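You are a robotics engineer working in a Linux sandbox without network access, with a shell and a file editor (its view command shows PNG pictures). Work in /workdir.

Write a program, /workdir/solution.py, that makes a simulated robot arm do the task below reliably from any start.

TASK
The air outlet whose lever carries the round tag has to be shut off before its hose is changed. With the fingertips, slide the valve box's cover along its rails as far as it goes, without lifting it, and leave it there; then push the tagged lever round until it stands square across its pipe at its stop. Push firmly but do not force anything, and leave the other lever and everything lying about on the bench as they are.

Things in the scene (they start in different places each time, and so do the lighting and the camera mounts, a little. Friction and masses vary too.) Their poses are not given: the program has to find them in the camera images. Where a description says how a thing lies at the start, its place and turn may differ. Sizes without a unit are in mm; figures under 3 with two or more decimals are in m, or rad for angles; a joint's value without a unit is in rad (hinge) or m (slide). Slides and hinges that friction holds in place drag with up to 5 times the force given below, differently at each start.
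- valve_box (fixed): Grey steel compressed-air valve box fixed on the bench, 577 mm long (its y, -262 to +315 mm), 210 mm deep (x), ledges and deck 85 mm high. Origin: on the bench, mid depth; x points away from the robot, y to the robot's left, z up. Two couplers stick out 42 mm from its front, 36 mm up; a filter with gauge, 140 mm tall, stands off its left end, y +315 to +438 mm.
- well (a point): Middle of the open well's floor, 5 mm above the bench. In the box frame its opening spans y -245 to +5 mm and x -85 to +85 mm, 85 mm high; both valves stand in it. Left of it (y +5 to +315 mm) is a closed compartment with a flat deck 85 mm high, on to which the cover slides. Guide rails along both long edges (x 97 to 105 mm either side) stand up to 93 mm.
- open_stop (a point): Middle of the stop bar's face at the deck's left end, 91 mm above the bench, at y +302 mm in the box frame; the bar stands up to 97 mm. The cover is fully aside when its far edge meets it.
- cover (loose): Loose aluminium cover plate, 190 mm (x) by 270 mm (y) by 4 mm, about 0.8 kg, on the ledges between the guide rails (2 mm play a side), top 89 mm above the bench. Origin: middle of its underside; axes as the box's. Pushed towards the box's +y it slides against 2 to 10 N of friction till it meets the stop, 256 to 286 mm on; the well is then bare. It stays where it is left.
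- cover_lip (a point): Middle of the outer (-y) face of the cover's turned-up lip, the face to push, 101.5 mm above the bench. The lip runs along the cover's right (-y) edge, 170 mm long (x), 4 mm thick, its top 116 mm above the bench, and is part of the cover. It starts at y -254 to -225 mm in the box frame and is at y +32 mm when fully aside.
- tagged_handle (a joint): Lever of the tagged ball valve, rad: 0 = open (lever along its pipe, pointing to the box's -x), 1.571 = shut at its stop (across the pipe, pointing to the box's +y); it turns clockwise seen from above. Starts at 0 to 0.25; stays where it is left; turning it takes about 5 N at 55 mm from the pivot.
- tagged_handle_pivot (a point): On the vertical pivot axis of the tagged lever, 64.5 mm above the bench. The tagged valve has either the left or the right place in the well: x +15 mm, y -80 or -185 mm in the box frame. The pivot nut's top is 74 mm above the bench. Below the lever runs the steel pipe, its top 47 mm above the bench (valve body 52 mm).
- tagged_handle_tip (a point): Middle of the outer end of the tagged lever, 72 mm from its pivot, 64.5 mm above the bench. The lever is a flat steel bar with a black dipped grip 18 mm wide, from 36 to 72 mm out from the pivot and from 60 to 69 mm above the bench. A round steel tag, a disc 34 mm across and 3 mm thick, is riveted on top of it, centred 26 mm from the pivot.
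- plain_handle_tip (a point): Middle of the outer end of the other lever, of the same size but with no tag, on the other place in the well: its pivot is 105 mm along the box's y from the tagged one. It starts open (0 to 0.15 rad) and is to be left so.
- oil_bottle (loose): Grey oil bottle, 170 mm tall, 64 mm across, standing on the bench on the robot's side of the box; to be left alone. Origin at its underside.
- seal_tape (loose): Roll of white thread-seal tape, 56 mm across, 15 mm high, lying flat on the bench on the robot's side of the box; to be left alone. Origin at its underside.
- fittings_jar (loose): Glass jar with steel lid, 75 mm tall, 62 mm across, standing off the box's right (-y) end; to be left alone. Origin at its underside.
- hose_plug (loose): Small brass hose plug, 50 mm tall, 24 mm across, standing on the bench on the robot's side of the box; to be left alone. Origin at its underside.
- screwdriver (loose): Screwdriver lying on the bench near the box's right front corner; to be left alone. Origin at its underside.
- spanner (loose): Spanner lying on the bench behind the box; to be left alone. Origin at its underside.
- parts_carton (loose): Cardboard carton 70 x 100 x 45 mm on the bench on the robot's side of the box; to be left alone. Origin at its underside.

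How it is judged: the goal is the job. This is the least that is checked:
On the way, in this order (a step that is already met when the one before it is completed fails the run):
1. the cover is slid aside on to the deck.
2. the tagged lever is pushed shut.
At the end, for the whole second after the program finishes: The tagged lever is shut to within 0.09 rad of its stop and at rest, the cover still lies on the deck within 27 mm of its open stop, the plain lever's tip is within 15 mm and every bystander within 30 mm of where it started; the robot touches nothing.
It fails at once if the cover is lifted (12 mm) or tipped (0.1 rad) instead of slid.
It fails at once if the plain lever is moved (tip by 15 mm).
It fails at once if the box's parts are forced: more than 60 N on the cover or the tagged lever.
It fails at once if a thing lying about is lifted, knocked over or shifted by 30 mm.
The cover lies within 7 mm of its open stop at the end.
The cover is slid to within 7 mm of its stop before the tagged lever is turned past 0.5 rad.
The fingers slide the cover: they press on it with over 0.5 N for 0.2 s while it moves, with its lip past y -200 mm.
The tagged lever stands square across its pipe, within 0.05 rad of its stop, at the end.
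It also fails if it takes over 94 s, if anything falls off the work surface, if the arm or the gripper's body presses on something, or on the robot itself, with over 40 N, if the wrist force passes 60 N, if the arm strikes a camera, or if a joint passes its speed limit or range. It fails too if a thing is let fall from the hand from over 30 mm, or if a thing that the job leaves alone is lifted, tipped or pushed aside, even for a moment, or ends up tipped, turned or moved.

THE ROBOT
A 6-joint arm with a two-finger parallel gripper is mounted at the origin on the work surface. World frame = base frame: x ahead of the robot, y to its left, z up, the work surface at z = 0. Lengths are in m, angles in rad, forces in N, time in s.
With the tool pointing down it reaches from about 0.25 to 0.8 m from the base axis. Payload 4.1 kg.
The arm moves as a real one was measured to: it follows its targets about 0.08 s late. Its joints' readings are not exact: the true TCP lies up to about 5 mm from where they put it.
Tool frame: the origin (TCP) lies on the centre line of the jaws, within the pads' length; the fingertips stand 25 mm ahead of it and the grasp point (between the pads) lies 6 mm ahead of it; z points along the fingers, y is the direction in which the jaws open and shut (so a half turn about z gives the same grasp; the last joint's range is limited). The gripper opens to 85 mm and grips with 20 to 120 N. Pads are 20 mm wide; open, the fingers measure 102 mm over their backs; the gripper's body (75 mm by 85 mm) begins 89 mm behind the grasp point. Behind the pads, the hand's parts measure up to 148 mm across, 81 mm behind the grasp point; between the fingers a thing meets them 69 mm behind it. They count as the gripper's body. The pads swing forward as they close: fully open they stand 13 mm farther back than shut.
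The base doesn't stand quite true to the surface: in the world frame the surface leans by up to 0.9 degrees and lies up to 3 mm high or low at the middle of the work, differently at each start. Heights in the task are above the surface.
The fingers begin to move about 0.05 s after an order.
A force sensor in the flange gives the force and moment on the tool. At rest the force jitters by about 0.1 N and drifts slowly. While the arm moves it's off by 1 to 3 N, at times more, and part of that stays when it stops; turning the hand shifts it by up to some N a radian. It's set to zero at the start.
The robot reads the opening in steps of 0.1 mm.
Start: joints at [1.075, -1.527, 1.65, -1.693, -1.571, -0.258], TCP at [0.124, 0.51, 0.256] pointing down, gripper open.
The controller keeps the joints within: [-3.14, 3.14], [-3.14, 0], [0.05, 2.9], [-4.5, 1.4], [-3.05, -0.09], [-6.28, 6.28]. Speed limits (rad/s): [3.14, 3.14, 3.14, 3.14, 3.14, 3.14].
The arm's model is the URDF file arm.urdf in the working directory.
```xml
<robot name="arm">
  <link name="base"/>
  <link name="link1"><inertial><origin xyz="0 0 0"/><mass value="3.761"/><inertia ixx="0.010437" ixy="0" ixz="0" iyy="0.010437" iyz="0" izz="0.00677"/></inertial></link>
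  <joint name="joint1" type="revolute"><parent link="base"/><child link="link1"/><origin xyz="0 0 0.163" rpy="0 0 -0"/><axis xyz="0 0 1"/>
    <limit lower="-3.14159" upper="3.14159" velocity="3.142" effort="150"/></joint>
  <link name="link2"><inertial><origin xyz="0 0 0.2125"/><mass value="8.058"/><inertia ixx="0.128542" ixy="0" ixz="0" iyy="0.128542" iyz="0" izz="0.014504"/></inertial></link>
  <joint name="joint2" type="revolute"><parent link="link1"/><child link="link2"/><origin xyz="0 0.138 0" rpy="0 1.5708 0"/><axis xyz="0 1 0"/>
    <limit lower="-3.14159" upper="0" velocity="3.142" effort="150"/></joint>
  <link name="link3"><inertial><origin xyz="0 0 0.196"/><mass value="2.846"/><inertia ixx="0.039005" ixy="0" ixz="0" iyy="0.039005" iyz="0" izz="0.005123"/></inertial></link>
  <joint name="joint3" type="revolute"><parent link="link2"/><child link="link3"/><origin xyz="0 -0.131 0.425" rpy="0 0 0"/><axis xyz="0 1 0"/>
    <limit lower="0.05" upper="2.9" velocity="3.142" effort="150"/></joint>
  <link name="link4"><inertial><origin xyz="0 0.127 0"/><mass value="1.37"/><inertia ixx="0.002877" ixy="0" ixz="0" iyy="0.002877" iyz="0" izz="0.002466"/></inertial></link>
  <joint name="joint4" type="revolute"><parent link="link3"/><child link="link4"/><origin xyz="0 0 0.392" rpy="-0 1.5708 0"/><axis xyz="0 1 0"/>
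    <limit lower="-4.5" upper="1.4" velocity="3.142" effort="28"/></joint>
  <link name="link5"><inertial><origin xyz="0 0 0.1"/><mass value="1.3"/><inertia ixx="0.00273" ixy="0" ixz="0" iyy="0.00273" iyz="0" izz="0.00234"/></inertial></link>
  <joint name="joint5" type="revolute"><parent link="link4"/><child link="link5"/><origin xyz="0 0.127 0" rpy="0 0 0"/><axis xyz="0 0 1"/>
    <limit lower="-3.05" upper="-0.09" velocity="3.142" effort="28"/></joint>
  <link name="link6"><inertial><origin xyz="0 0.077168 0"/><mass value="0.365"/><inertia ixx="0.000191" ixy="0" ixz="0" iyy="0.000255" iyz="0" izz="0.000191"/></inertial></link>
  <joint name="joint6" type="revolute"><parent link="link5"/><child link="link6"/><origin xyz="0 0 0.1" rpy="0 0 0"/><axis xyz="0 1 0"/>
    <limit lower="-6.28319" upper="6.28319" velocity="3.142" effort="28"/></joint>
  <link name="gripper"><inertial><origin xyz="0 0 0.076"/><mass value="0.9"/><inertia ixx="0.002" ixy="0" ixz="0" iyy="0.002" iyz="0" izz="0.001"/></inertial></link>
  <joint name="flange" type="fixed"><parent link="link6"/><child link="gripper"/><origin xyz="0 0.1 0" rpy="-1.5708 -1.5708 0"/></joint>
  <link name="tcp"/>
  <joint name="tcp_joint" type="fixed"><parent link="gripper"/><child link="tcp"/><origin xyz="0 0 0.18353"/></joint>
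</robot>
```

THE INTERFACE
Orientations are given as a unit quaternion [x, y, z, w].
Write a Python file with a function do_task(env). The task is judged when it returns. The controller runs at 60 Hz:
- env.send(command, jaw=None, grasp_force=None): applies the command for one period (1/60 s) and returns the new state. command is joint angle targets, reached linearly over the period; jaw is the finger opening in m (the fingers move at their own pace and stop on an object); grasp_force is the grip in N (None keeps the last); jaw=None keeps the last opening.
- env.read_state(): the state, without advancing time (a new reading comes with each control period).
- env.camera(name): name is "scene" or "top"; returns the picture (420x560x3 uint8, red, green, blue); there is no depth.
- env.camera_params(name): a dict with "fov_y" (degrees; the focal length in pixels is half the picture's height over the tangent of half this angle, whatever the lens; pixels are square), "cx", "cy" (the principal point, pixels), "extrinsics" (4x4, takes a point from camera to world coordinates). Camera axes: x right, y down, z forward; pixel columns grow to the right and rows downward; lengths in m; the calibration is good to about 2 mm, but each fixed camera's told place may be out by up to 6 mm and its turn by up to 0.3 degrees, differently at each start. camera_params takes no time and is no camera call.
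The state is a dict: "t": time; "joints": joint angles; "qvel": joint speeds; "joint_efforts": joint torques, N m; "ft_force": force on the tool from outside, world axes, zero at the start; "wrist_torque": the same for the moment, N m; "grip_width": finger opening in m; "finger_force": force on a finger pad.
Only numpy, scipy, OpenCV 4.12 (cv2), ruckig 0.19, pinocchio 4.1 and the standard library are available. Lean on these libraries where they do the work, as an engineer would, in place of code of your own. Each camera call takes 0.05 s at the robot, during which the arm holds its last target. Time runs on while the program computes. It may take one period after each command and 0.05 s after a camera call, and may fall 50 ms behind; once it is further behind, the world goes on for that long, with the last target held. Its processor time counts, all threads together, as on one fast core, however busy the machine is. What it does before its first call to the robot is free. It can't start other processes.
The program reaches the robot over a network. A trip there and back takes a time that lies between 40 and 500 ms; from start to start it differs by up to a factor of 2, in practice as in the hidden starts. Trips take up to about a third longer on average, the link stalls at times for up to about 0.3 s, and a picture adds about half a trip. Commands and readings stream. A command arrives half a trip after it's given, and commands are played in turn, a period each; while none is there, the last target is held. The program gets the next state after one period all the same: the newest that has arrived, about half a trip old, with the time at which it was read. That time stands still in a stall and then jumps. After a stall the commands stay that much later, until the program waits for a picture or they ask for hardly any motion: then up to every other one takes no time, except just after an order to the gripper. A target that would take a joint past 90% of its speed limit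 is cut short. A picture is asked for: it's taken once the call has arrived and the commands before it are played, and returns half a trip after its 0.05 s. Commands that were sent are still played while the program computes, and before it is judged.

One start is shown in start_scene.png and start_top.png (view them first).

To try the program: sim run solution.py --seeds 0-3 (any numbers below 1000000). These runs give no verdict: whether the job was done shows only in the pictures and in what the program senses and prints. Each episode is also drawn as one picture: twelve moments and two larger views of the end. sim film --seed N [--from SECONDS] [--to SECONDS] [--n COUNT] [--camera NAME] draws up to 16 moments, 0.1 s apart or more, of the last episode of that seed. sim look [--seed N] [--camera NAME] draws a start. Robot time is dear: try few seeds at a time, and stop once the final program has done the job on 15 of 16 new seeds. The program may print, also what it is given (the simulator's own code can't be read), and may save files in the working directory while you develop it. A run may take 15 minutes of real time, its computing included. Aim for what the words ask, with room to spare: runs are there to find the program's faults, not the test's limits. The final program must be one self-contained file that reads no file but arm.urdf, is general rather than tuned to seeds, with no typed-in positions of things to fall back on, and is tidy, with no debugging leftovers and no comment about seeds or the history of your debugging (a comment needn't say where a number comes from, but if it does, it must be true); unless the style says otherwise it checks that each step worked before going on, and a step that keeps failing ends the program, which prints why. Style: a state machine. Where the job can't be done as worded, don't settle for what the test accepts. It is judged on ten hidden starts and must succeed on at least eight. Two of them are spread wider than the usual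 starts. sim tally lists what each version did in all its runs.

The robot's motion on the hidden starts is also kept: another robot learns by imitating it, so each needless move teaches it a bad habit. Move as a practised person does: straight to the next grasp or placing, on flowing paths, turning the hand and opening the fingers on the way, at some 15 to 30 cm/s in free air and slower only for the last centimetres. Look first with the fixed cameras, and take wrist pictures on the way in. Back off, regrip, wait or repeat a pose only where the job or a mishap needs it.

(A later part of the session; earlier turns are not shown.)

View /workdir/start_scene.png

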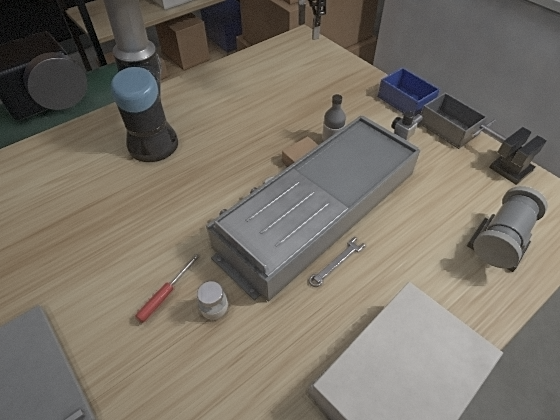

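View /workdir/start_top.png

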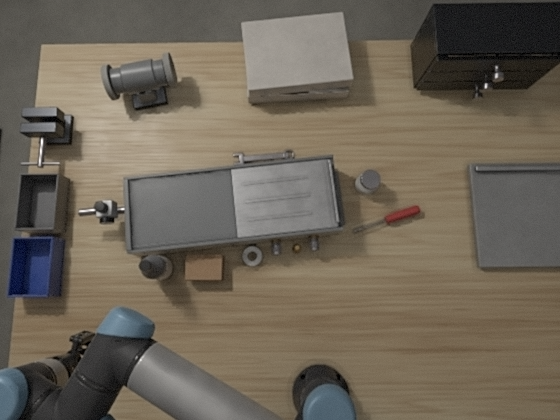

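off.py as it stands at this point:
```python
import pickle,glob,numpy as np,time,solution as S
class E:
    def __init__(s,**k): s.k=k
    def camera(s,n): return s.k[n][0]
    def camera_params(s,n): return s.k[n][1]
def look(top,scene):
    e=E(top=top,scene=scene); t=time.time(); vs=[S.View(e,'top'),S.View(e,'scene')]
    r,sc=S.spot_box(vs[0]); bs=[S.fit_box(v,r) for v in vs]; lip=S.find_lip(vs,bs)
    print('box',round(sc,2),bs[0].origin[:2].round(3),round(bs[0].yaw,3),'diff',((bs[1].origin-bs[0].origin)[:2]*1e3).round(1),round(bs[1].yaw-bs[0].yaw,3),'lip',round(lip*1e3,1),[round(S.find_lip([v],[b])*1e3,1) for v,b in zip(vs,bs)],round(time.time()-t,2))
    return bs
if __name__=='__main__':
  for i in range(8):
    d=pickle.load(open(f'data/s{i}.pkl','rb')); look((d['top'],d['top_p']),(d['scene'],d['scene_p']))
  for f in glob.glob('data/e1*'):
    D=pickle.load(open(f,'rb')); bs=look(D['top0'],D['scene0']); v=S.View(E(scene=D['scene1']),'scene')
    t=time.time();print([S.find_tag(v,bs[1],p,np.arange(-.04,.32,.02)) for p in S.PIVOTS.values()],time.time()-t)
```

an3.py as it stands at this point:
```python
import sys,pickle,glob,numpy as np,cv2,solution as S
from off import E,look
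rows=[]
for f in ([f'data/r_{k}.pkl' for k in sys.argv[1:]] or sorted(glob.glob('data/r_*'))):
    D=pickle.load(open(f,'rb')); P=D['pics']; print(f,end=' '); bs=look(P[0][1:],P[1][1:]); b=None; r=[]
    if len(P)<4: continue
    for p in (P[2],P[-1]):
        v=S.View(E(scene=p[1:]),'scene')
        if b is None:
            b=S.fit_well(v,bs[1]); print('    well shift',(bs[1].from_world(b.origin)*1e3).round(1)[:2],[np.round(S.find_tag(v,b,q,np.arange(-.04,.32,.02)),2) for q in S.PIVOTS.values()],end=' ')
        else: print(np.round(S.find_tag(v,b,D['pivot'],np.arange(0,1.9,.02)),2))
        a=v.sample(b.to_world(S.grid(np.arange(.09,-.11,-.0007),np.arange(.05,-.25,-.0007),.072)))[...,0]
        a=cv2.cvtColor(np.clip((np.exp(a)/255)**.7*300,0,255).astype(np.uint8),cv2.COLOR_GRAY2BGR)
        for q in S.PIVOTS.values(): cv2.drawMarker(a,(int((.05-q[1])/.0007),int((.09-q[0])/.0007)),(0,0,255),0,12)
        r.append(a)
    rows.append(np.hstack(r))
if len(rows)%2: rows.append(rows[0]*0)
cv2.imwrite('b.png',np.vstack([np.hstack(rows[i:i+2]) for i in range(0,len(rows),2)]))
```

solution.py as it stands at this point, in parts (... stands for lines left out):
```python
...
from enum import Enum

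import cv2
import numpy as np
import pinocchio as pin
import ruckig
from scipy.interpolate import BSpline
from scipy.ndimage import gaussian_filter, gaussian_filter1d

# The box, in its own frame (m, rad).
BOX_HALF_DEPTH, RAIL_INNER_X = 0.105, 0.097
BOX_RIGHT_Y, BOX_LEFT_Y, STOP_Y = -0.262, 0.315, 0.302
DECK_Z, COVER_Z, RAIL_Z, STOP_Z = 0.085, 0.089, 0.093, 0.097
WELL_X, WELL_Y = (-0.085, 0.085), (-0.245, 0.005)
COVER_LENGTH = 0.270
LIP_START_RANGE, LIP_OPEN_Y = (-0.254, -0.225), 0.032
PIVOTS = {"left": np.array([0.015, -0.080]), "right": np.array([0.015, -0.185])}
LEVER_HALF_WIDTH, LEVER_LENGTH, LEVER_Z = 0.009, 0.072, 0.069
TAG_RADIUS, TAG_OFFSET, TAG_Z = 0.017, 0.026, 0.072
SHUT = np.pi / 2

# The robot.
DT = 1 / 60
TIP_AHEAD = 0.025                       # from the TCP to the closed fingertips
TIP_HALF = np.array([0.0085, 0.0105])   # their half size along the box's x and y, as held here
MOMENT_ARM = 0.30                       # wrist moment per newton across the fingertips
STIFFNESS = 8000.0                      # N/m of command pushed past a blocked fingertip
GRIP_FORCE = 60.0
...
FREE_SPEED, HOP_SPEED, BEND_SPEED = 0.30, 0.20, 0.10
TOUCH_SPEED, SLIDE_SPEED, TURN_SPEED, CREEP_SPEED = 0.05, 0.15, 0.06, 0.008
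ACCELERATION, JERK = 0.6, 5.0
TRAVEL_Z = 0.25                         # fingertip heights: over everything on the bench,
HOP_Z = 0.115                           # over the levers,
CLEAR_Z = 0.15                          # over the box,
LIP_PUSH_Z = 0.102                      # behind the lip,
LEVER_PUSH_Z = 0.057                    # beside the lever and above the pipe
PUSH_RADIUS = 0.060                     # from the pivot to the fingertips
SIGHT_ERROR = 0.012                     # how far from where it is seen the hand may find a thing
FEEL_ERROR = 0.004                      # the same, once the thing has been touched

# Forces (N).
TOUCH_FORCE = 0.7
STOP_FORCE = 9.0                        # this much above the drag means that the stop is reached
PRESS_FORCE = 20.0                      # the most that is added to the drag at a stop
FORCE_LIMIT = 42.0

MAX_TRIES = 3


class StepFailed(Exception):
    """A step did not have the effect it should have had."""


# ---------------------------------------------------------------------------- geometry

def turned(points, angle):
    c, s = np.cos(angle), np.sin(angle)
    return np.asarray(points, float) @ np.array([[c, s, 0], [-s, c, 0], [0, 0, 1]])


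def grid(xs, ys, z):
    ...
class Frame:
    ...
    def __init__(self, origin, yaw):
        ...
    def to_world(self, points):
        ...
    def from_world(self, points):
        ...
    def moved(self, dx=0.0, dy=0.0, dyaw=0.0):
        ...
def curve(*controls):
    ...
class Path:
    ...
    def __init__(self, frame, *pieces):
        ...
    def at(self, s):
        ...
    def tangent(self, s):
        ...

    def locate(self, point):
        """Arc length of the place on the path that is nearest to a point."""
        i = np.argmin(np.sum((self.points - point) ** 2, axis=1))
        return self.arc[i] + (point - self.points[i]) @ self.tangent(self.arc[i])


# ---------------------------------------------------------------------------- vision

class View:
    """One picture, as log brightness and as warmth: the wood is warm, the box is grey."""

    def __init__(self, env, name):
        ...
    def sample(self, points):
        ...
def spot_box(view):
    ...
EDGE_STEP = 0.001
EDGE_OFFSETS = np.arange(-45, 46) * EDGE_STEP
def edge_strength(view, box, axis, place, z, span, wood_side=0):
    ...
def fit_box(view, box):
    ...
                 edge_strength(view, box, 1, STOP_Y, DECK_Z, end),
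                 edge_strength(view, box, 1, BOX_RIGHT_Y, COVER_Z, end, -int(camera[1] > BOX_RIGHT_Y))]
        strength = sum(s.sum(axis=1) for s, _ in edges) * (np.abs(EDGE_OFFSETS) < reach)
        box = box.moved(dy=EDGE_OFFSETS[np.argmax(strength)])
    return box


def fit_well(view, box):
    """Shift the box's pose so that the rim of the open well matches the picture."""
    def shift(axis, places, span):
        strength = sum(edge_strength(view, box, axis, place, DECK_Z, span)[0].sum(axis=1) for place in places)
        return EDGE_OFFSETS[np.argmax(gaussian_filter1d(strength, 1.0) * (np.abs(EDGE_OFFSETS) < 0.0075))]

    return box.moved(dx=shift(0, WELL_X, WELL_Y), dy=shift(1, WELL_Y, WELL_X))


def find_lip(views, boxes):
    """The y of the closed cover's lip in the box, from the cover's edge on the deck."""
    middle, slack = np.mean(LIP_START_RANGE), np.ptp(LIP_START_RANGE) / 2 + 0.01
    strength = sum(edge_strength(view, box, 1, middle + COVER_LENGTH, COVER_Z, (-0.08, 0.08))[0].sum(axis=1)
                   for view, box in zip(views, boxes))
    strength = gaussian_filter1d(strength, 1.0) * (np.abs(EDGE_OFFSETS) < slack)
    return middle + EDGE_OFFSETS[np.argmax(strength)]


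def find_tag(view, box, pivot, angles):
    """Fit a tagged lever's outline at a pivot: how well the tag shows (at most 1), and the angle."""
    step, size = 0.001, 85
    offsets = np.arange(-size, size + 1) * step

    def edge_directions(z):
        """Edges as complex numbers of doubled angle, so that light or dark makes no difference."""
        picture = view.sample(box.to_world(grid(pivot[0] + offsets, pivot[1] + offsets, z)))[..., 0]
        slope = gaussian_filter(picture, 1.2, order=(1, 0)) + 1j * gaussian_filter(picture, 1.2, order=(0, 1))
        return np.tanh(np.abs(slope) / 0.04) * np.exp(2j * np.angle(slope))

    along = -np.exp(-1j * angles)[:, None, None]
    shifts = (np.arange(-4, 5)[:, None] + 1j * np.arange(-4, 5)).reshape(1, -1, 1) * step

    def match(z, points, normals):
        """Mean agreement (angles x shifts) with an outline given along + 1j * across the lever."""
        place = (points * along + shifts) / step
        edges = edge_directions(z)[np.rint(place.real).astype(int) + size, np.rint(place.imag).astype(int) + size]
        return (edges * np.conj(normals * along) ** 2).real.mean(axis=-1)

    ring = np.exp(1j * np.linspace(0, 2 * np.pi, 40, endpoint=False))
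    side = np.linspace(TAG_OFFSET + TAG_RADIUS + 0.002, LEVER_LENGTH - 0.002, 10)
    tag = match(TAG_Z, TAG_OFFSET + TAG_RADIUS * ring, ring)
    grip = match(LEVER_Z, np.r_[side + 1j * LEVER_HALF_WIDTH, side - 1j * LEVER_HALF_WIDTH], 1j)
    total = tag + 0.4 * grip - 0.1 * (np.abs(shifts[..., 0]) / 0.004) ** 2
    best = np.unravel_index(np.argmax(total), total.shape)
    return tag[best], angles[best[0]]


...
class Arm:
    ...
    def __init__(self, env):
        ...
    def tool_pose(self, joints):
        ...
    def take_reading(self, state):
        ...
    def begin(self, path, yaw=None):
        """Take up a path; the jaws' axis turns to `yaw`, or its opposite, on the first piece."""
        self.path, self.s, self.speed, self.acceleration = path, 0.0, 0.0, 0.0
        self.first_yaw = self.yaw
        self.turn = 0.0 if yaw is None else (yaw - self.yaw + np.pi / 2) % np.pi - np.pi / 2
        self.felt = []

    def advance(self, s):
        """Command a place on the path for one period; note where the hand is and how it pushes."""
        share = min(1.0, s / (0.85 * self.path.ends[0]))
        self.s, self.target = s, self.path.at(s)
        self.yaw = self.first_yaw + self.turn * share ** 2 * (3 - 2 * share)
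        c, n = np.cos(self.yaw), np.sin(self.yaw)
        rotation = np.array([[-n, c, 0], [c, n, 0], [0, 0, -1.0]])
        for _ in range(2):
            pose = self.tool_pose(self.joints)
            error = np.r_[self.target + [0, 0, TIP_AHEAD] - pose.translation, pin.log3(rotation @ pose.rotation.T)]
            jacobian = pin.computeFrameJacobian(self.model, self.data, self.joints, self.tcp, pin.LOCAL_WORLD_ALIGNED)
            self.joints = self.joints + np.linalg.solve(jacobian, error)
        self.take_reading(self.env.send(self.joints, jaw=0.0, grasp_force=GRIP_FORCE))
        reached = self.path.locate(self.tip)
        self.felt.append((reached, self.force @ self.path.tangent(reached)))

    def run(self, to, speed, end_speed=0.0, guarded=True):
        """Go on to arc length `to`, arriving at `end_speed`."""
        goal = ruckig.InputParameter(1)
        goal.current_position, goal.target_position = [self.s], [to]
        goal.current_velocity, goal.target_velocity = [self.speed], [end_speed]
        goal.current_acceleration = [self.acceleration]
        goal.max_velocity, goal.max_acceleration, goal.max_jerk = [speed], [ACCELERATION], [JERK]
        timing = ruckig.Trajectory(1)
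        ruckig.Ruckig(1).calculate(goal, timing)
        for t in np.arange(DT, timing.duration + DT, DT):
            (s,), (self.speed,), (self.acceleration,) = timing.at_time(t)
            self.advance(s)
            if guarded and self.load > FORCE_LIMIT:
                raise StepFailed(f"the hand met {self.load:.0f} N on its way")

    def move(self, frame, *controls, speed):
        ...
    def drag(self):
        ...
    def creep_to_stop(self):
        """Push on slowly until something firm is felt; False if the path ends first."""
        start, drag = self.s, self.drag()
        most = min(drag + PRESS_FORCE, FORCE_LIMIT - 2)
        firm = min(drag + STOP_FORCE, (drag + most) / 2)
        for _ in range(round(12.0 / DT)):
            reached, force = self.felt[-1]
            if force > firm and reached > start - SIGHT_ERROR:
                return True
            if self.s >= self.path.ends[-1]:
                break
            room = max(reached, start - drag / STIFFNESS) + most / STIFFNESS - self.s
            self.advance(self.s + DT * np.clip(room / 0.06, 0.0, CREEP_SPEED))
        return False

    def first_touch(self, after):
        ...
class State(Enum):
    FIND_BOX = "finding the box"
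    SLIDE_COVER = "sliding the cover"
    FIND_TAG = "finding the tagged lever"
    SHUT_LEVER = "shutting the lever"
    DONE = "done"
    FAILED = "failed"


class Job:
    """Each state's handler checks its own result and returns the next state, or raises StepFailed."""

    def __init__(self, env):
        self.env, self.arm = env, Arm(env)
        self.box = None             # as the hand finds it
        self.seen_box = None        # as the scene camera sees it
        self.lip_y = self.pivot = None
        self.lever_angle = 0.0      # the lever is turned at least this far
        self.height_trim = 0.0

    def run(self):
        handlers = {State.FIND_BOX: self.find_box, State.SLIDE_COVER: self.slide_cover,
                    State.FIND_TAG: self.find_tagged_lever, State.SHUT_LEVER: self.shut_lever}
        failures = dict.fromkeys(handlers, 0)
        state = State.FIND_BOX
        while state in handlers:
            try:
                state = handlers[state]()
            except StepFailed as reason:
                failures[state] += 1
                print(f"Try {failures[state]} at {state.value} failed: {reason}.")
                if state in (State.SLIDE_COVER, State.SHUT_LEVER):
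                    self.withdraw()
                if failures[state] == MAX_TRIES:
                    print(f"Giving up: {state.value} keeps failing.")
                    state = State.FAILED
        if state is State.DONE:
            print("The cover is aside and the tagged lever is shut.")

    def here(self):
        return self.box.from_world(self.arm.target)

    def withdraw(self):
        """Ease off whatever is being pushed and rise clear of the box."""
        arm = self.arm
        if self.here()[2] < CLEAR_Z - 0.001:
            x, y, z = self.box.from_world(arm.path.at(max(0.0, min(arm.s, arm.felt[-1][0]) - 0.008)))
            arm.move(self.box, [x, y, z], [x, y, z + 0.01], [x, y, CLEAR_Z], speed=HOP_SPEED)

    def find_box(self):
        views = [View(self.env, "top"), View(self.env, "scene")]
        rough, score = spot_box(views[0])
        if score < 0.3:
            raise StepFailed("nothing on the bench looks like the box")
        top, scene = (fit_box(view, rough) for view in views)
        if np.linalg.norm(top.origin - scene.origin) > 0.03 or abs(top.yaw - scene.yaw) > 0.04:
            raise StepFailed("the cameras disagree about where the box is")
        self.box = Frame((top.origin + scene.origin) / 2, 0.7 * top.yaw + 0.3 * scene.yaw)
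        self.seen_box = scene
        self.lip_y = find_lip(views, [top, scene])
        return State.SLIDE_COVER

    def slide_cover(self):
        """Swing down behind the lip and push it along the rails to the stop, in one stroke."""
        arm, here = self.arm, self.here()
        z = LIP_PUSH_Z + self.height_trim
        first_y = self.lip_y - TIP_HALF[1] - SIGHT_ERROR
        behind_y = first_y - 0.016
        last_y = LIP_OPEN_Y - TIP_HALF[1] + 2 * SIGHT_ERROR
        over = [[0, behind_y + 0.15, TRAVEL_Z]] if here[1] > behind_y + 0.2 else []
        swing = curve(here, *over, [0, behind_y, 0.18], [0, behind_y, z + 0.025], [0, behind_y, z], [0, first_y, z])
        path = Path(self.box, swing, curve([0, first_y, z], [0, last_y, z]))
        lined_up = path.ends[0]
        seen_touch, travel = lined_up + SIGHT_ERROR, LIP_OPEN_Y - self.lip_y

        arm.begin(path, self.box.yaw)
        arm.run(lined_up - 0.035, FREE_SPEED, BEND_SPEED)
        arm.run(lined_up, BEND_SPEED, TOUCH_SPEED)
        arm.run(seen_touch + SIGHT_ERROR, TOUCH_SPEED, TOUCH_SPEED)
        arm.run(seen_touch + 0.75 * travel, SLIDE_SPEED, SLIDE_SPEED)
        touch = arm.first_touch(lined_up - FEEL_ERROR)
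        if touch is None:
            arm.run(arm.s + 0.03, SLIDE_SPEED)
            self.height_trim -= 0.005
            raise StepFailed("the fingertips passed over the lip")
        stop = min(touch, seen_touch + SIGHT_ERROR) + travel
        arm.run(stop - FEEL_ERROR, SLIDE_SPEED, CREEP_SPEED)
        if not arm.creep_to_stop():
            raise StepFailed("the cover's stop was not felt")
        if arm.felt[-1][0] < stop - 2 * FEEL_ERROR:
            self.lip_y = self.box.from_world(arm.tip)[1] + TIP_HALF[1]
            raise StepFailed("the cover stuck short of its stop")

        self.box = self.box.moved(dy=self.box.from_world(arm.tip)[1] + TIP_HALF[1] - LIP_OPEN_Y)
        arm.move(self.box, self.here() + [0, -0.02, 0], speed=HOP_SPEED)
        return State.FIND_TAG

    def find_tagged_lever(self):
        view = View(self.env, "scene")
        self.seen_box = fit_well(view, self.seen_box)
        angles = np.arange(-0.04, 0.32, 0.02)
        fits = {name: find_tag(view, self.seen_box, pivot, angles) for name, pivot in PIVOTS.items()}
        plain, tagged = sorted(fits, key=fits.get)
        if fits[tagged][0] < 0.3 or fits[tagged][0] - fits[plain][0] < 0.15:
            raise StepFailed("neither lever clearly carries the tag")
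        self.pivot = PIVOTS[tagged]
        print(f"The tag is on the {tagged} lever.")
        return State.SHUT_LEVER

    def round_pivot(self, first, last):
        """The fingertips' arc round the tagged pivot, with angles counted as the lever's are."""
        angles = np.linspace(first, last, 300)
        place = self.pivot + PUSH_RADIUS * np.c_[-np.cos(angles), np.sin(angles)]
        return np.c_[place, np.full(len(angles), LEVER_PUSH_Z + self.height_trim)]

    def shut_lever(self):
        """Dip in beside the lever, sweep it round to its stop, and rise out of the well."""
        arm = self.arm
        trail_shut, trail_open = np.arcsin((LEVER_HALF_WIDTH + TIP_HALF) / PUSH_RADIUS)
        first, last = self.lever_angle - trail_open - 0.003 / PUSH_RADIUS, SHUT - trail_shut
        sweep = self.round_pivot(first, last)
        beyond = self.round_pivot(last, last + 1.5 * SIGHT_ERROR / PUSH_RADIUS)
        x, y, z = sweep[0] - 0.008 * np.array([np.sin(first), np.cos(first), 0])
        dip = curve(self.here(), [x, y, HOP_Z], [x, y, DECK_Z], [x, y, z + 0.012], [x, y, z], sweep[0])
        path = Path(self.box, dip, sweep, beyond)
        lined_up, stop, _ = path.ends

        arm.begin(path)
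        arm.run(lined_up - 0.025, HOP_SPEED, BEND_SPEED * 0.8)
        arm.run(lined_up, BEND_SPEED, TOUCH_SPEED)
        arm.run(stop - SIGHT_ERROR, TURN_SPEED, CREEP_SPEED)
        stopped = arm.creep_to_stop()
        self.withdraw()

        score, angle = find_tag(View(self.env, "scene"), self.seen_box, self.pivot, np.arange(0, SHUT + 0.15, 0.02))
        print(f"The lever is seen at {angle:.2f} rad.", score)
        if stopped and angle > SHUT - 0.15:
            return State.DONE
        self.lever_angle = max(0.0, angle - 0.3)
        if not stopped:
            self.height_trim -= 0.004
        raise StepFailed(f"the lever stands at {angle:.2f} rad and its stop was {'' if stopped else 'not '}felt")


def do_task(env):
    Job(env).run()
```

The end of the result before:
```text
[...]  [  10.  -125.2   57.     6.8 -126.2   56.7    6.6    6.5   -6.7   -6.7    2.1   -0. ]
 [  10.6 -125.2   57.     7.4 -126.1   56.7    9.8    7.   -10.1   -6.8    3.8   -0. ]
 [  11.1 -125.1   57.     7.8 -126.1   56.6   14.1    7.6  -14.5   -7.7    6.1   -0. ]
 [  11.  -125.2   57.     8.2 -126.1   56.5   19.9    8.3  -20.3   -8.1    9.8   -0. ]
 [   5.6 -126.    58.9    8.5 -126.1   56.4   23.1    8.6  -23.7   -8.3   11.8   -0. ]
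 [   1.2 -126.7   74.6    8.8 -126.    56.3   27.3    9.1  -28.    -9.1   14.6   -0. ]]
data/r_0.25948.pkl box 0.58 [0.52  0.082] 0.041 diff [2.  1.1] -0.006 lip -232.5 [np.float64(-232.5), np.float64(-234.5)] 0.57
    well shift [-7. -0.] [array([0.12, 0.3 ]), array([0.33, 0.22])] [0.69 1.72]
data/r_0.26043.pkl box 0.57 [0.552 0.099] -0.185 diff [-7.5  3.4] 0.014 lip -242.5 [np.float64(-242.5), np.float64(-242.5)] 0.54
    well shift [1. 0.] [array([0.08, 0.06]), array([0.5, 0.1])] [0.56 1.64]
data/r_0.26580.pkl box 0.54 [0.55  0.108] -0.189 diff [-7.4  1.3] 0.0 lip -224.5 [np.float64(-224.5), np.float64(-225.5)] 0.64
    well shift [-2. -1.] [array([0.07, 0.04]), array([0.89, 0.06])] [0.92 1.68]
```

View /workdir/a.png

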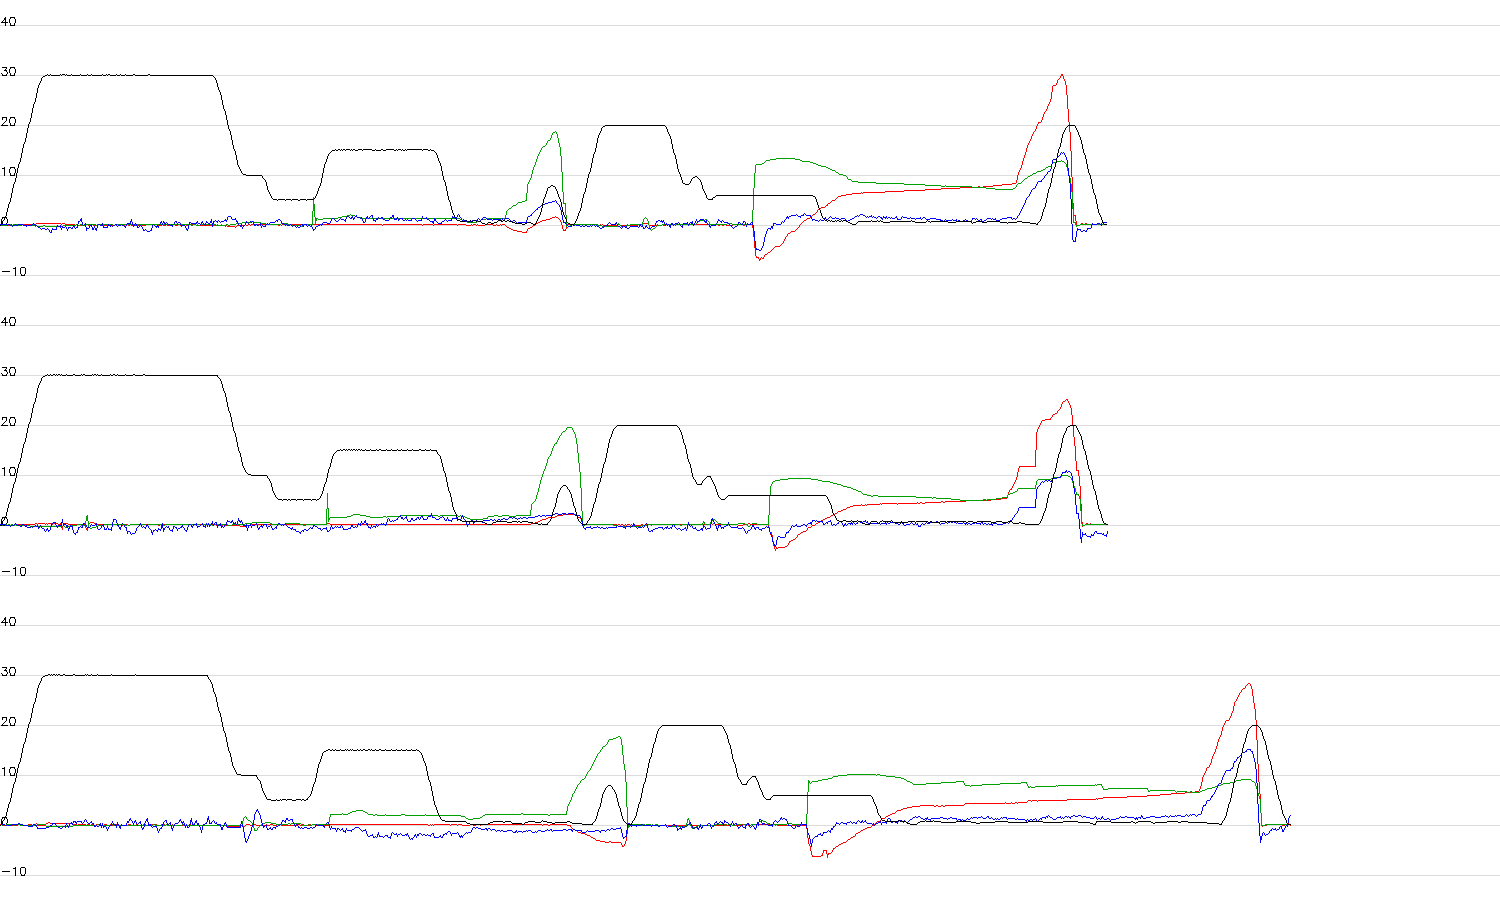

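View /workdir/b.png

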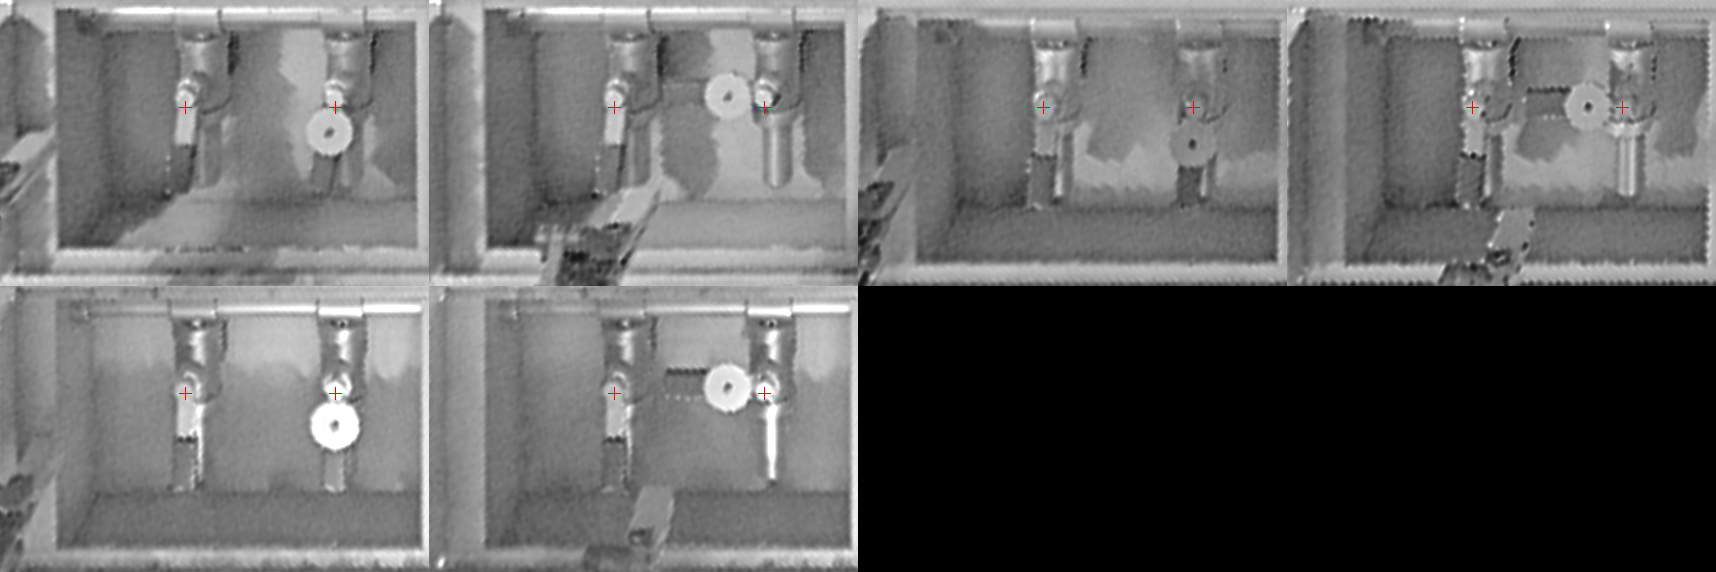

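```bash
cd /workdir; python - <<'E'
s=open('solution.py').read()
def rep(a,b):
    global s
    assert s.count(a)==1,a
    s=s.replace(a,b)
def between(a,b,new):
    global s
    i=s.index(a); j=s.index(b,i); s=s[:i]+new+s[j:]
between('def fit_well','def find_lip','')
rep('WELL_X, WELL_Y = (-0.085, 0.085), (-0.245, 0.005)\n','')
rep('LEVER_HALF_WIDTH, LEVER_LENGTH, LEVER_Z = 0.009, 0.072, 0.069\n','LEVER_HALF_WIDTH = 0.009\n')
rep('TAG_RADIUS, TAG_OFFSET, TAG_Z = 0.017, 0.026, 0.072\nSHUT = np.pi / 2','TAG_RADIUS, RIVET_RADIUS, TAG_OFFSET, TAG_Z = 0.017, 0.0035, 0.026, 0.072\nMOST_OPEN_ANGLE, SHUT = 0.25, np.pi / 2')
rep('PUSH_RADIUS = 0.060                     # from the pivot to the fingertips','PUSH_RADII = (0.064, 0.058)             # from the pivot to the fingertips, lever open and shut')
rep('FORCE_LIMIT = 42.0','FIRMEST_PUSH = 42.0                     # the most for drag and press together\nFORCE_LIMIT = 50.0                      # a move is broken off above this')
rep('FORCE_LIMIT - 2)','FIRMEST_PUSH)')
between('def find_tag(','# ------------------------------------------------','''def find_tag(view, box, pivot, most_angle):
    """Look for the tag on a lever turned by 0 to `most_angle`.

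    Returns how well the best place matches the disc's rim and rivet (at most 1), and that place.
    """
    step, slack = 0.001, 0.008
    offsets = np.arange(-65, 66) * step
    picture = view.sample(box.to_world(grid(pivot[0] + offsets, pivot[1] + offsets, TAG_Z)))[..., 0]
    slope = gaussian_filter(picture, 1.2, order=(1, 0)) + 1j * gaussian_filter(picture, 1.2, order=(0, 1))
    # Doubling the edges' angles makes a light disc and a dark one match alike.
    edges = np.tanh(np.abs(slope) / 0.04) * np.exp(2j * np.angle(slope))

    places = offsets[:, None] + 1j * offsets
    disc = places[45:-45, 45:-45]
    rim, rivet = (np.exp(-((np.abs(disc) - r) / step) ** 2) for r in (TAG_RADIUS, RIVET_RADIUS))
    template = (0.75 * rim / rim.sum() + 0.25 * rivet / rivet.sum()) * np.exp(-2j * np.angle(disc))
    match = fftconvolve(edges, template, mode="same").real

    track = -TAG_OFFSET * np.exp(-1j * np.linspace(0, most_angle, 20))
    match[np.abs(places[..., None] - track).min(axis=-1) > slack] = -1
    best = np.unravel_index(np.argmax(match), match.shape)
    return match[best], np.array([places[best].real, places[best].imag])


def lever_angle(tag_before, tag_now):
    """The lever's angle, from the chord its tag has covered; this needs no exact pivot."""
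    dx, dy = tag_now - tag_before
    half_turn = np.arcsin(min(1.0, np.hypot(dx, dy) / (2 * TAG_OFFSET)))
    mean_angle = np.clip(np.arctan2(dx, dy), half_turn, half_turn + MOST_OPEN_ANGLE)
    return mean_angle + half_turn


''')
rep('import gaussian_filter, gaussian_filter1d\n','import gaussian_filter, gaussian_filter1d\nfrom scipy.signal import fftconvolve\n')
rep('''        reached = self.path.locate(self.tip)
        self.felt.append((reached, self.force @ self.path.tangent(reached)))
''','''        self.reached = self.path.locate(self.tip)
        self.push = self.force @ self.path.tangent(self.reached)
        self.felt.append((self.reached, self.push))
''')
rep('''        self.felt = []
''','''        self.reached, self.push, self.felt = 0.0, 0.0, []
''')
rep('''    def run(self, to, speed, end_speed=0.0, guarded=True):
        """Go on to arc length `to`, arriving at `end_speed`."""
''','''    def run(self, to, speed, end_speed=0.0, until=lambda: False, guarded=True):
        """Go on to arc length `to`, arriving at `end_speed`; return earlier once `until()` holds."""
        if to <= self.s:
            return
''')
rep('''            (s,), (self.speed,)''','''            if until():
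                return
            (s,), (self.speed,)''')
rep('''            reached, force = self.felt[-1]
            if force > firm and reached >''','''            if self.push > firm and self.reached >''')
rep('room = max(reached,','room = max(self.reached,')
between('class Job:','def do_task','''class Job:
    """Each state's handler checks its own result and returns the next state, or raises StepFailed."""

    def __init__(self, env):
        self.env, self.arm = env, Arm(env)
        self.box = None             # the box's frame as the hand finds it
        self.seen_box = {}          # and as each camera sees it
        self.lip_y = self.pivot = self.tag_at_start = None
        self.lowered = 0.0          # how much lower to push after passing over something
        self.failures = dict.fromkeys(State, 0)

    def run(self):
        handlers = {State.FIND_BOX: self.find_box, State.SLIDE_COVER: self.slide_cover,
                    State.FIND_TAG: self.find_tagged_lever, State.SHUT_LEVER: self.shut_lever}
        state = State.FIND_BOX
        while state in handlers:
            try:
                state = handlers[state]()
            except StepFailed as reason:
                self.failures[state] += 1
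                print(f"Try {self.failures[state]} at {state.value} failed: {reason}.")
                if state in (State.SLIDE_COVER, State.SHUT_LEVER):
                    self.withdraw()
                if self.failures[state] == MAX_TRIES:
                    print(f"Giving up: {state.value} keeps failing.")
                    state = State.FAILED
        if state is State.DONE:
            print("The cover is aside and the tagged lever is shut.")

    def here(self):
        return self.box.from_world(self.arm.target)

    def withdraw(self):
        """Ease off whatever is being pushed and rise clear of the box."""
        arm = self.arm
        if self.here()[2] < CLEAR_Z - 0.001:
            x, y, z = self.box.from_world(arm.path.at(min(arm.s, arm.reached) - 0.008))
            arm.move(self.box, [x, y, z], [x, y, z + 0.01], [x, y, CLEAR_Z], speed=HOP_SPEED)

    def find_box(self):
        views = {name: View(self.env, name) for name in ("top", "scene")}
        rough, score = spot_box(views["top"])
        if score < 0.3:
            raise StepFailed("nothing on the bench looks like the box")
        self.seen_box = {name: fit_box(view, rough) for name, view in views.items()}
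        top, scene = self.seen_box.values()
        if np.linalg.norm(top.origin - scene.origin) > 0.035 or abs(top.yaw - scene.yaw) > 0.05:
            raise StepFailed("the cameras disagree about where the box is")
        self.box = Frame((top.origin + scene.origin) / 2, 0.7 * top.yaw + 0.3 * scene.yaw)
        self.lip_y = find_lip(views.values(), self.seen_box.values())
        return State.SLIDE_COVER

    def slide_cover(self):
        """Swing down behind the lip and push it along the rails to the stop, in one stroke."""
        arm, here = self.arm, self.here()
        z = LIP_PUSH_Z - self.lowered
        first_y = self.lip_y - TIP_HALF[1] - SIGHT_ERROR
        behind_y = first_y - 0.016
        last_y = LIP_OPEN_Y - TIP_HALF[1] + 2 * SIGHT_ERROR
        over = [[0, behind_y + 0.15, TRAVEL_Z]] if here[2] > CLEAR_Z + 0.01 else []
        swing = curve(here, *over, [0, behind_y, 0.18], [0, behind_y, z + 0.025], [0, behind_y, z], [0, first_y, z])
        path = Path(self.box, swing, curve([0, first_y, z], [0, last_y, z]))

        arm.begin(path, self.box.yaw)
        arm.run(path.ends[0] - 0.03, FREE_SPEED, BEND_SPEED)
        arm.run(path.ends[0], BEND_SPEED, TOUCH_SPEED)
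        try:
            self.push_cover()
        finally:
            if arm.push > TOUCH_FORCE and arm.reached > path.ends[0]:
                self.lip_y = self.box.from_world(arm.tip)[1] + TIP_HALF[1]
        if self.lip_y < LIP_OPEN_Y - 1.5 * SIGHT_ERROR:
            raise StepFailed("the cover stuck short of its stop")

        self.box = self.box.moved(dy=self.lip_y - LIP_OPEN_Y)
        arm.move(self.box, self.here() - [0, 0.02, 0], speed=HOP_SPEED)
        return State.FIND_TAG

    def push_cover(self):
        """Meet the lip gently; where it is felt tells where the hand must slow for the stop."""
        arm, travel = self.arm, LIP_OPEN_Y - self.lip_y
        earliest_touch = arm.path.ends[0]
        latest_touch = earliest_touch + 2 * SIGHT_ERROR
        missed = latest_touch + SIGHT_ERROR
        arm.run(earliest_touch + travel, TOUCH_SPEED, CREEP_SPEED, until=lambda: arm.s > latest_touch)
        arm.run(earliest_touch + travel, SLIDE_SPEED, CREEP_SPEED, until=lambda: arm.reached > missed + 0.01)
        touch = arm.first_touch(earliest_touch - FEEL_ERROR)
        if touch is not None:
            arm.run(min(touch, latest_touch) + travel - FEEL_ERROR, SLIDE_SPEED, CREEP_SPEED)
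        elif arm.reached > missed:
            arm.run(arm.s + 0.03, SLIDE_SPEED)
            self.lowered += 0.004
            raise StepFailed("the fingertips passed over the lip")
        if not arm.creep_to_stop():
            raise StepFailed("the cover's stop was not felt")

    def find_tagged_lever(self):
        """The scene camera sees past the hand; if that leaves doubt, make way for the top one."""
        cameras = ["scene"]
        if self.failures[State.FIND_TAG]:
            cameras.append("top")
            aside = np.array([0, BOX_LEFT_Y, TRAVEL_Z])
            if np.linalg.norm(self.here() - aside) > 0.01:
                self.arm.move(self.box, [*self.here()[:2], TRAVEL_Z], aside, speed=FREE_SPEED)
        views = {name: View(self.env, name) for name in cameras}
        found = {side: [find_tag(views[name], self.seen_box[name], pivot, MOST_OPEN_ANGLE) for name in cameras]
                 for side, pivot in PIVOTS.items()}
        scores = {side: max(score for score, _ in found[side]) for side in found}
        plain, tagged = sorted(scores, key=scores.get)
        if scores[tagged] < 0.3 or scores[tagged] - scores[plain] < 0.15:
            raise StepFailed("neither lever clearly carries the tag")
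        self.pivot, self.tag_at_start = PIVOTS[tagged], found[tagged][0][1]
        print(f"The tag is on the {tagged} lever.")
        return State.SHUT_LEVER

    def round_pivot(self, first, last):
        """The fingertips' arc round the tagged pivot, with angles counted as the lever's are.

        The hand keeps its heading, so the arc narrows to keep the pushing corner on the grip.
        """
        angles = np.linspace(first, last, 300)
        radii = np.interp(angles, [0.0, 0.8 * SHUT], PUSH_RADII)
        place = self.pivot + radii[:, None] * np.c_[-np.cos(angles), np.sin(angles)]
        return np.c_[place, np.full(len(angles), LEVER_PUSH_Z - self.lowered)]

    def shut_lever(self):
        """Dip in beside the lever, sweep it round to its stop, and rise out of the well."""
        arm, here = self.arm, self.here()
        first = -np.arcsin((LEVER_HALF_WIDTH + TIP_HALF[1] + FEEL_ERROR) / PUSH_RADII[0])
        last = np.arccos((LEVER_HALF_WIDTH + TIP_HALF[0]) / PUSH_RADII[1])
        sweep = self.round_pivot(first, last)
        beyond = self.round_pivot(last, last + 2 * SIGHT_ERROR / PUSH_RADII[1])
        x, y, z = sweep[0] - 0.007 * np.array([np.sin(first), np.cos(first), 0])
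        dip = curve(here, [x, y, max(HOP_Z, here[2])], [x, y, DECK_Z], [x, y, z + 0.012], [x, y, z], sweep[0])
        path = Path(self.box, dip, sweep, beyond)
        lined_up, stop, _ = path.ends

        arm.begin(path)
        arm.run(lined_up - 0.015, HOP_SPEED, TURN_SPEED)
        arm.run(stop - SIGHT_ERROR, TURN_SPEED, CREEP_SPEED)
        stopped = arm.creep_to_stop()
        self.withdraw()

        _, tag = find_tag(View(self.env, "scene"), self.seen_box["scene"], self.pivot, SHUT)
        angle = lever_angle(self.tag_at_start, tag)
        if not stopped:
            self.lowered += 0.004 * (angle < SHUT - 0.2)
            raise StepFailed(f"the lever's stop was not felt; it is seen at {angle:.2f} rad")
        if angle < SHUT - 0.2:
            raise StepFailed(f"something firm was felt, but the lever is seen at {angle:.2f} rad")
        print(f"The lever was felt at its stop and is seen at {angle:.2f} rad.")
        return State.DONE


''')
open('solution.py','w').write(s)
E
cat > an3.py <<'E'
import sys,pickle,glob,numpy as np,cv2,solution as S
from off import E,look
rows=[]
for f in ([f'data/r_{k}.pkl' for k in sys.argv[1:]] or sorted(glob.glob('data/r_*'))):
    D=pickle.load(open(f,'rb')); P=D['pics']; print(f,end=' '); bs=look(P[0][1:],P[1][1:]); b=bs[1]; r=[]
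    if len(P)<4: continue
    for p in (P[2],P[-1]):
        v=S.View(E(scene=p[1:]),'scene')
        if p is P[2]:
            T=[S.find_tag(v,b,q,.25) for q in S.PIVOTS.values()]; print('    ',[(round(float(s),2),(q*1e3).round()) for s,q in T],end=' '); t0=max(T,key=lambda t:t[0])[1]
        else: s,t=S.find_tag(v,b,D['pivot'],1.571); print(round(s,2),t*1e3,round(S.lever_angle(t0,t),2))
        a=v.sample(b.to_world(S.grid(np.arange(.09,-.11,-.0007),np.arange(.05,-.25,-.0007),.072)))[...,0]
        a=cv2.cvtColor(np.clip((np.exp(a)/255)**.7*300,0,255).astype(np.uint8),cv2.COLOR_GRAY2BGR)
        for q in S.PIVOTS.values(): cv2.drawMarker(a,(int((.05-q[1])/.0007),int((.09-q[0])/.0007)),(0,0,255),0,12)
        r.append(a)
    rows.append(np.hstack(r))
if len(rows)%2: rows.append(rows[0]*0)
cv2.imwrite('b.png',np.vstack([np.hstack(rows[i:i+2]) for i in range(0,len(rows),2)]))
E
python an3.py; (cat solution.py; echo PROBE=True; cat wrap.py) > dev.py; sim run dev.py --seeds 5-10
```

```text
data/r_0.25948.pkl box 0.58 [0.52  0.082] 0.041 diff [2.  1.1] -0.006 lip -232.5 [np.float64(-232.5), np.float64(-234.5)] 0.55
     [(0.13, array([-19.,  10.])), (0.76, array([-24.,   5.]))] 0.7 [ 1. 26.] 1.55
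data/r_0.26043.pkl box 0.57 [0.552 0.099] -0.185 diff [-7.5  3.4] 0.014 lip -242.5 [np.float64(-242.5), np.float64(-242.5)] 0.47
     [(0.12, array([-28.,  -5.])), (0.56, array([-24.,   1.]))] 0.56 [ 1. 25.] 1.54
data/r_0.26580.pkl box 0.54 [0.55  0.108] -0.189 diff [-7.4  1.3] 0.0 lip -224.5 [np.float64(-224.5), np.float64(-225.5)] 0.47
     [(0.11, array([-28.,   2.])), (0.9, array([-24.,   0.]))] 0.89 [ 2. 25.] 1.57
seed 5: ran (25.1 s, 0.1 s of it while the program computed)
  peaks (forces smoothed over 0.04 s; joint_speed as a share of its limit): {'wrist_N': 32.67, 'joint_speed': 0.25}
  printed:
      touch vs seen mm 2.2 lip -231.5 box [0.586 0.12  0.   ] -0.095
      creep: drag 1.5, stop felt -0.0 mm after creep start, 0.6 s, tip in box [  0.3  19.7 102.1] True
    The tag is on the left lever.
      creep: drag 9.0, stop felt 17.1 mm after creep start, 3.6 s, tip in box [  2.6 -24.   56.5] True
    The lever was felt at its stop and is seen at 1.58 rad.
    The cover is aside and the tagged lever is shut.
      t 16.4667
      deck felt at z 87.3
      file 0.26452
seed 6: ran (23.79 s, 0.12 s of it while the program computed)
  peaks (forces smoothed over 0.04 s; joint_speed as a share of its limit): {'wrist_N': 42.65, 'joint_speed': 0.28}
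  printed:
      touch vs seen mm -2.6 lip -232.5 box [0.524 0.1   0.   ] -0.053
      creep: drag 1.9, stop felt 2.0 mm after creep start, 1.1 s, tip in box [  0.5  17.  102.2] True
    The tag is on the left lever.
      creep: drag 15.6, stop felt 15.7 mm after creep start, 3.2 s, tip in box [  1.4 -24.8  56.3] True
    The lever was felt at its stop and is seen at 1.60 rad.
    The cover is aside and the tagged lever is shut.
      t 16.0417
      deck felt at z 89.9
      file 0.30410
seed 7: ran (24.37 s, 0.11 s of it while the program computed)
  peaks (forces smoothed over 0.04 s; joint_speed as a share of its limit): {'wrist_N': 49.17, 'joint_speed': 0.25}
  printed:
      touch vs seen mm -7.7 lip -240.5 box [0.496 0.285 0.   ] -0.121
      creep: drag 1.9, stop felt 3.6 mm after creep start, 1.2 s, tip in box [  0.7  13.6 102.2] True
    The tag is on the right lever.
      creep: drag 17.2, stop felt 19.4 mm after creep start, 3.8 s, tip in box [   4.9 -129.    56.4] True
    The lever was felt at its stop and is seen at 1.54 rad.
    The cover is aside and the tagged lever is shut.
      t 16.7833
      deck felt at z 91.4
      file 0.24302
seed 8: ran (25.88 s, 0.12 s of it while the program computed)
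  peaks (forces smoothed over 0.04 s; joint_speed as a share of its limit): {'wrist_N': 37.71, 'joint_speed': 0.29}
  printed:
      touch vs seen mm 6.1 lip -228.5 box [0.513 0.198 0.   ] 0.128
      creep: drag 1.2, stop felt 5.3 mm after creep start, 1.9 s, tip in box [  0.2  29.  102. ] True
    The tag is on the left lever.
      creep: drag 13.2, stop felt 12.2 mm after creep start, 3.1 s, tip in box [ -2.  -25.4  56.3] True
    The lever was felt at its stop and is seen at 1.62 rad.
    The cover is aside and the tagged lever is shut.
      t 16.8833
      deck felt at z 87.4
      file 0.29011
seed 9: ran (24.22 s, 0.09 s of it while the program computed)
  peaks (forces smoothed over 0.04 s; joint_speed as a share of its limit): {'wrist_N': 31.85, 'joint_speed': 0.29}
  printed:
      touch vs seen mm -3.9 lip -225.5 box [0.536 0.156 0.   ] 0.123
      creep: drag 1.2, stop felt 3.7 mm after creep start, 1.1 s, tip in box [  0.2  17.3 102. ] True
    The tag is on the left lever.
      creep: drag 9.1, stop felt 12.7 mm after creep start, 2.7 s, tip in box [ -1.5 -25.1  56.5] True
    The lever was felt at its stop and is seen at 1.59 rad.
    The cover is aside and the tagged lever is shut.
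      t 15.4083
      deck felt at z 86.6
      file 0.27607
seed 10: ran (25.75 s, 0.11 s of it while the program computed)
  peaks (forces smoothed over 0.04 s; joint_speed as a share of its limit): {'wrist_N': 46.27, 'joint_speed': 0.25}
  printed:
      touch vs seen mm -6.6 lip -231.5 box [0.571 0.096 0.   ] -0.154
      creep: drag 1.9, stop felt 3.0 mm after creep start, 1.4 s, tip in box [  0.5  14.1 102.2] True
    The tag is on the right lever.
      creep: drag 19.1, stop felt 14.2 mm after creep start, 3.2 s, tip in box [ 1.000e-01 -1.304e+02  5.630e+01] True
    The lever was felt at its stop and is seen at 1.61 rad.
    The cover is aside and the tagged lever is shut.
      t 17.05
      deck felt at z 88.7
      file 0.30278
seed 5 drawn, picture: /workdir/pics/film_19_5.png
seed 6 drawn, picture: /workdir/pics/film_19_6.png
seed 7 drawn, picture: /workdir/pics/film_19_7.png
seed 8 drawn, picture: /workdir/pics/film_19_8.png
seed 9 drawn, picture: /workdir/pics/film_19_9.png
seed 10 drawn, picture: /workdir/pics/film_19_10.png
6 run
```

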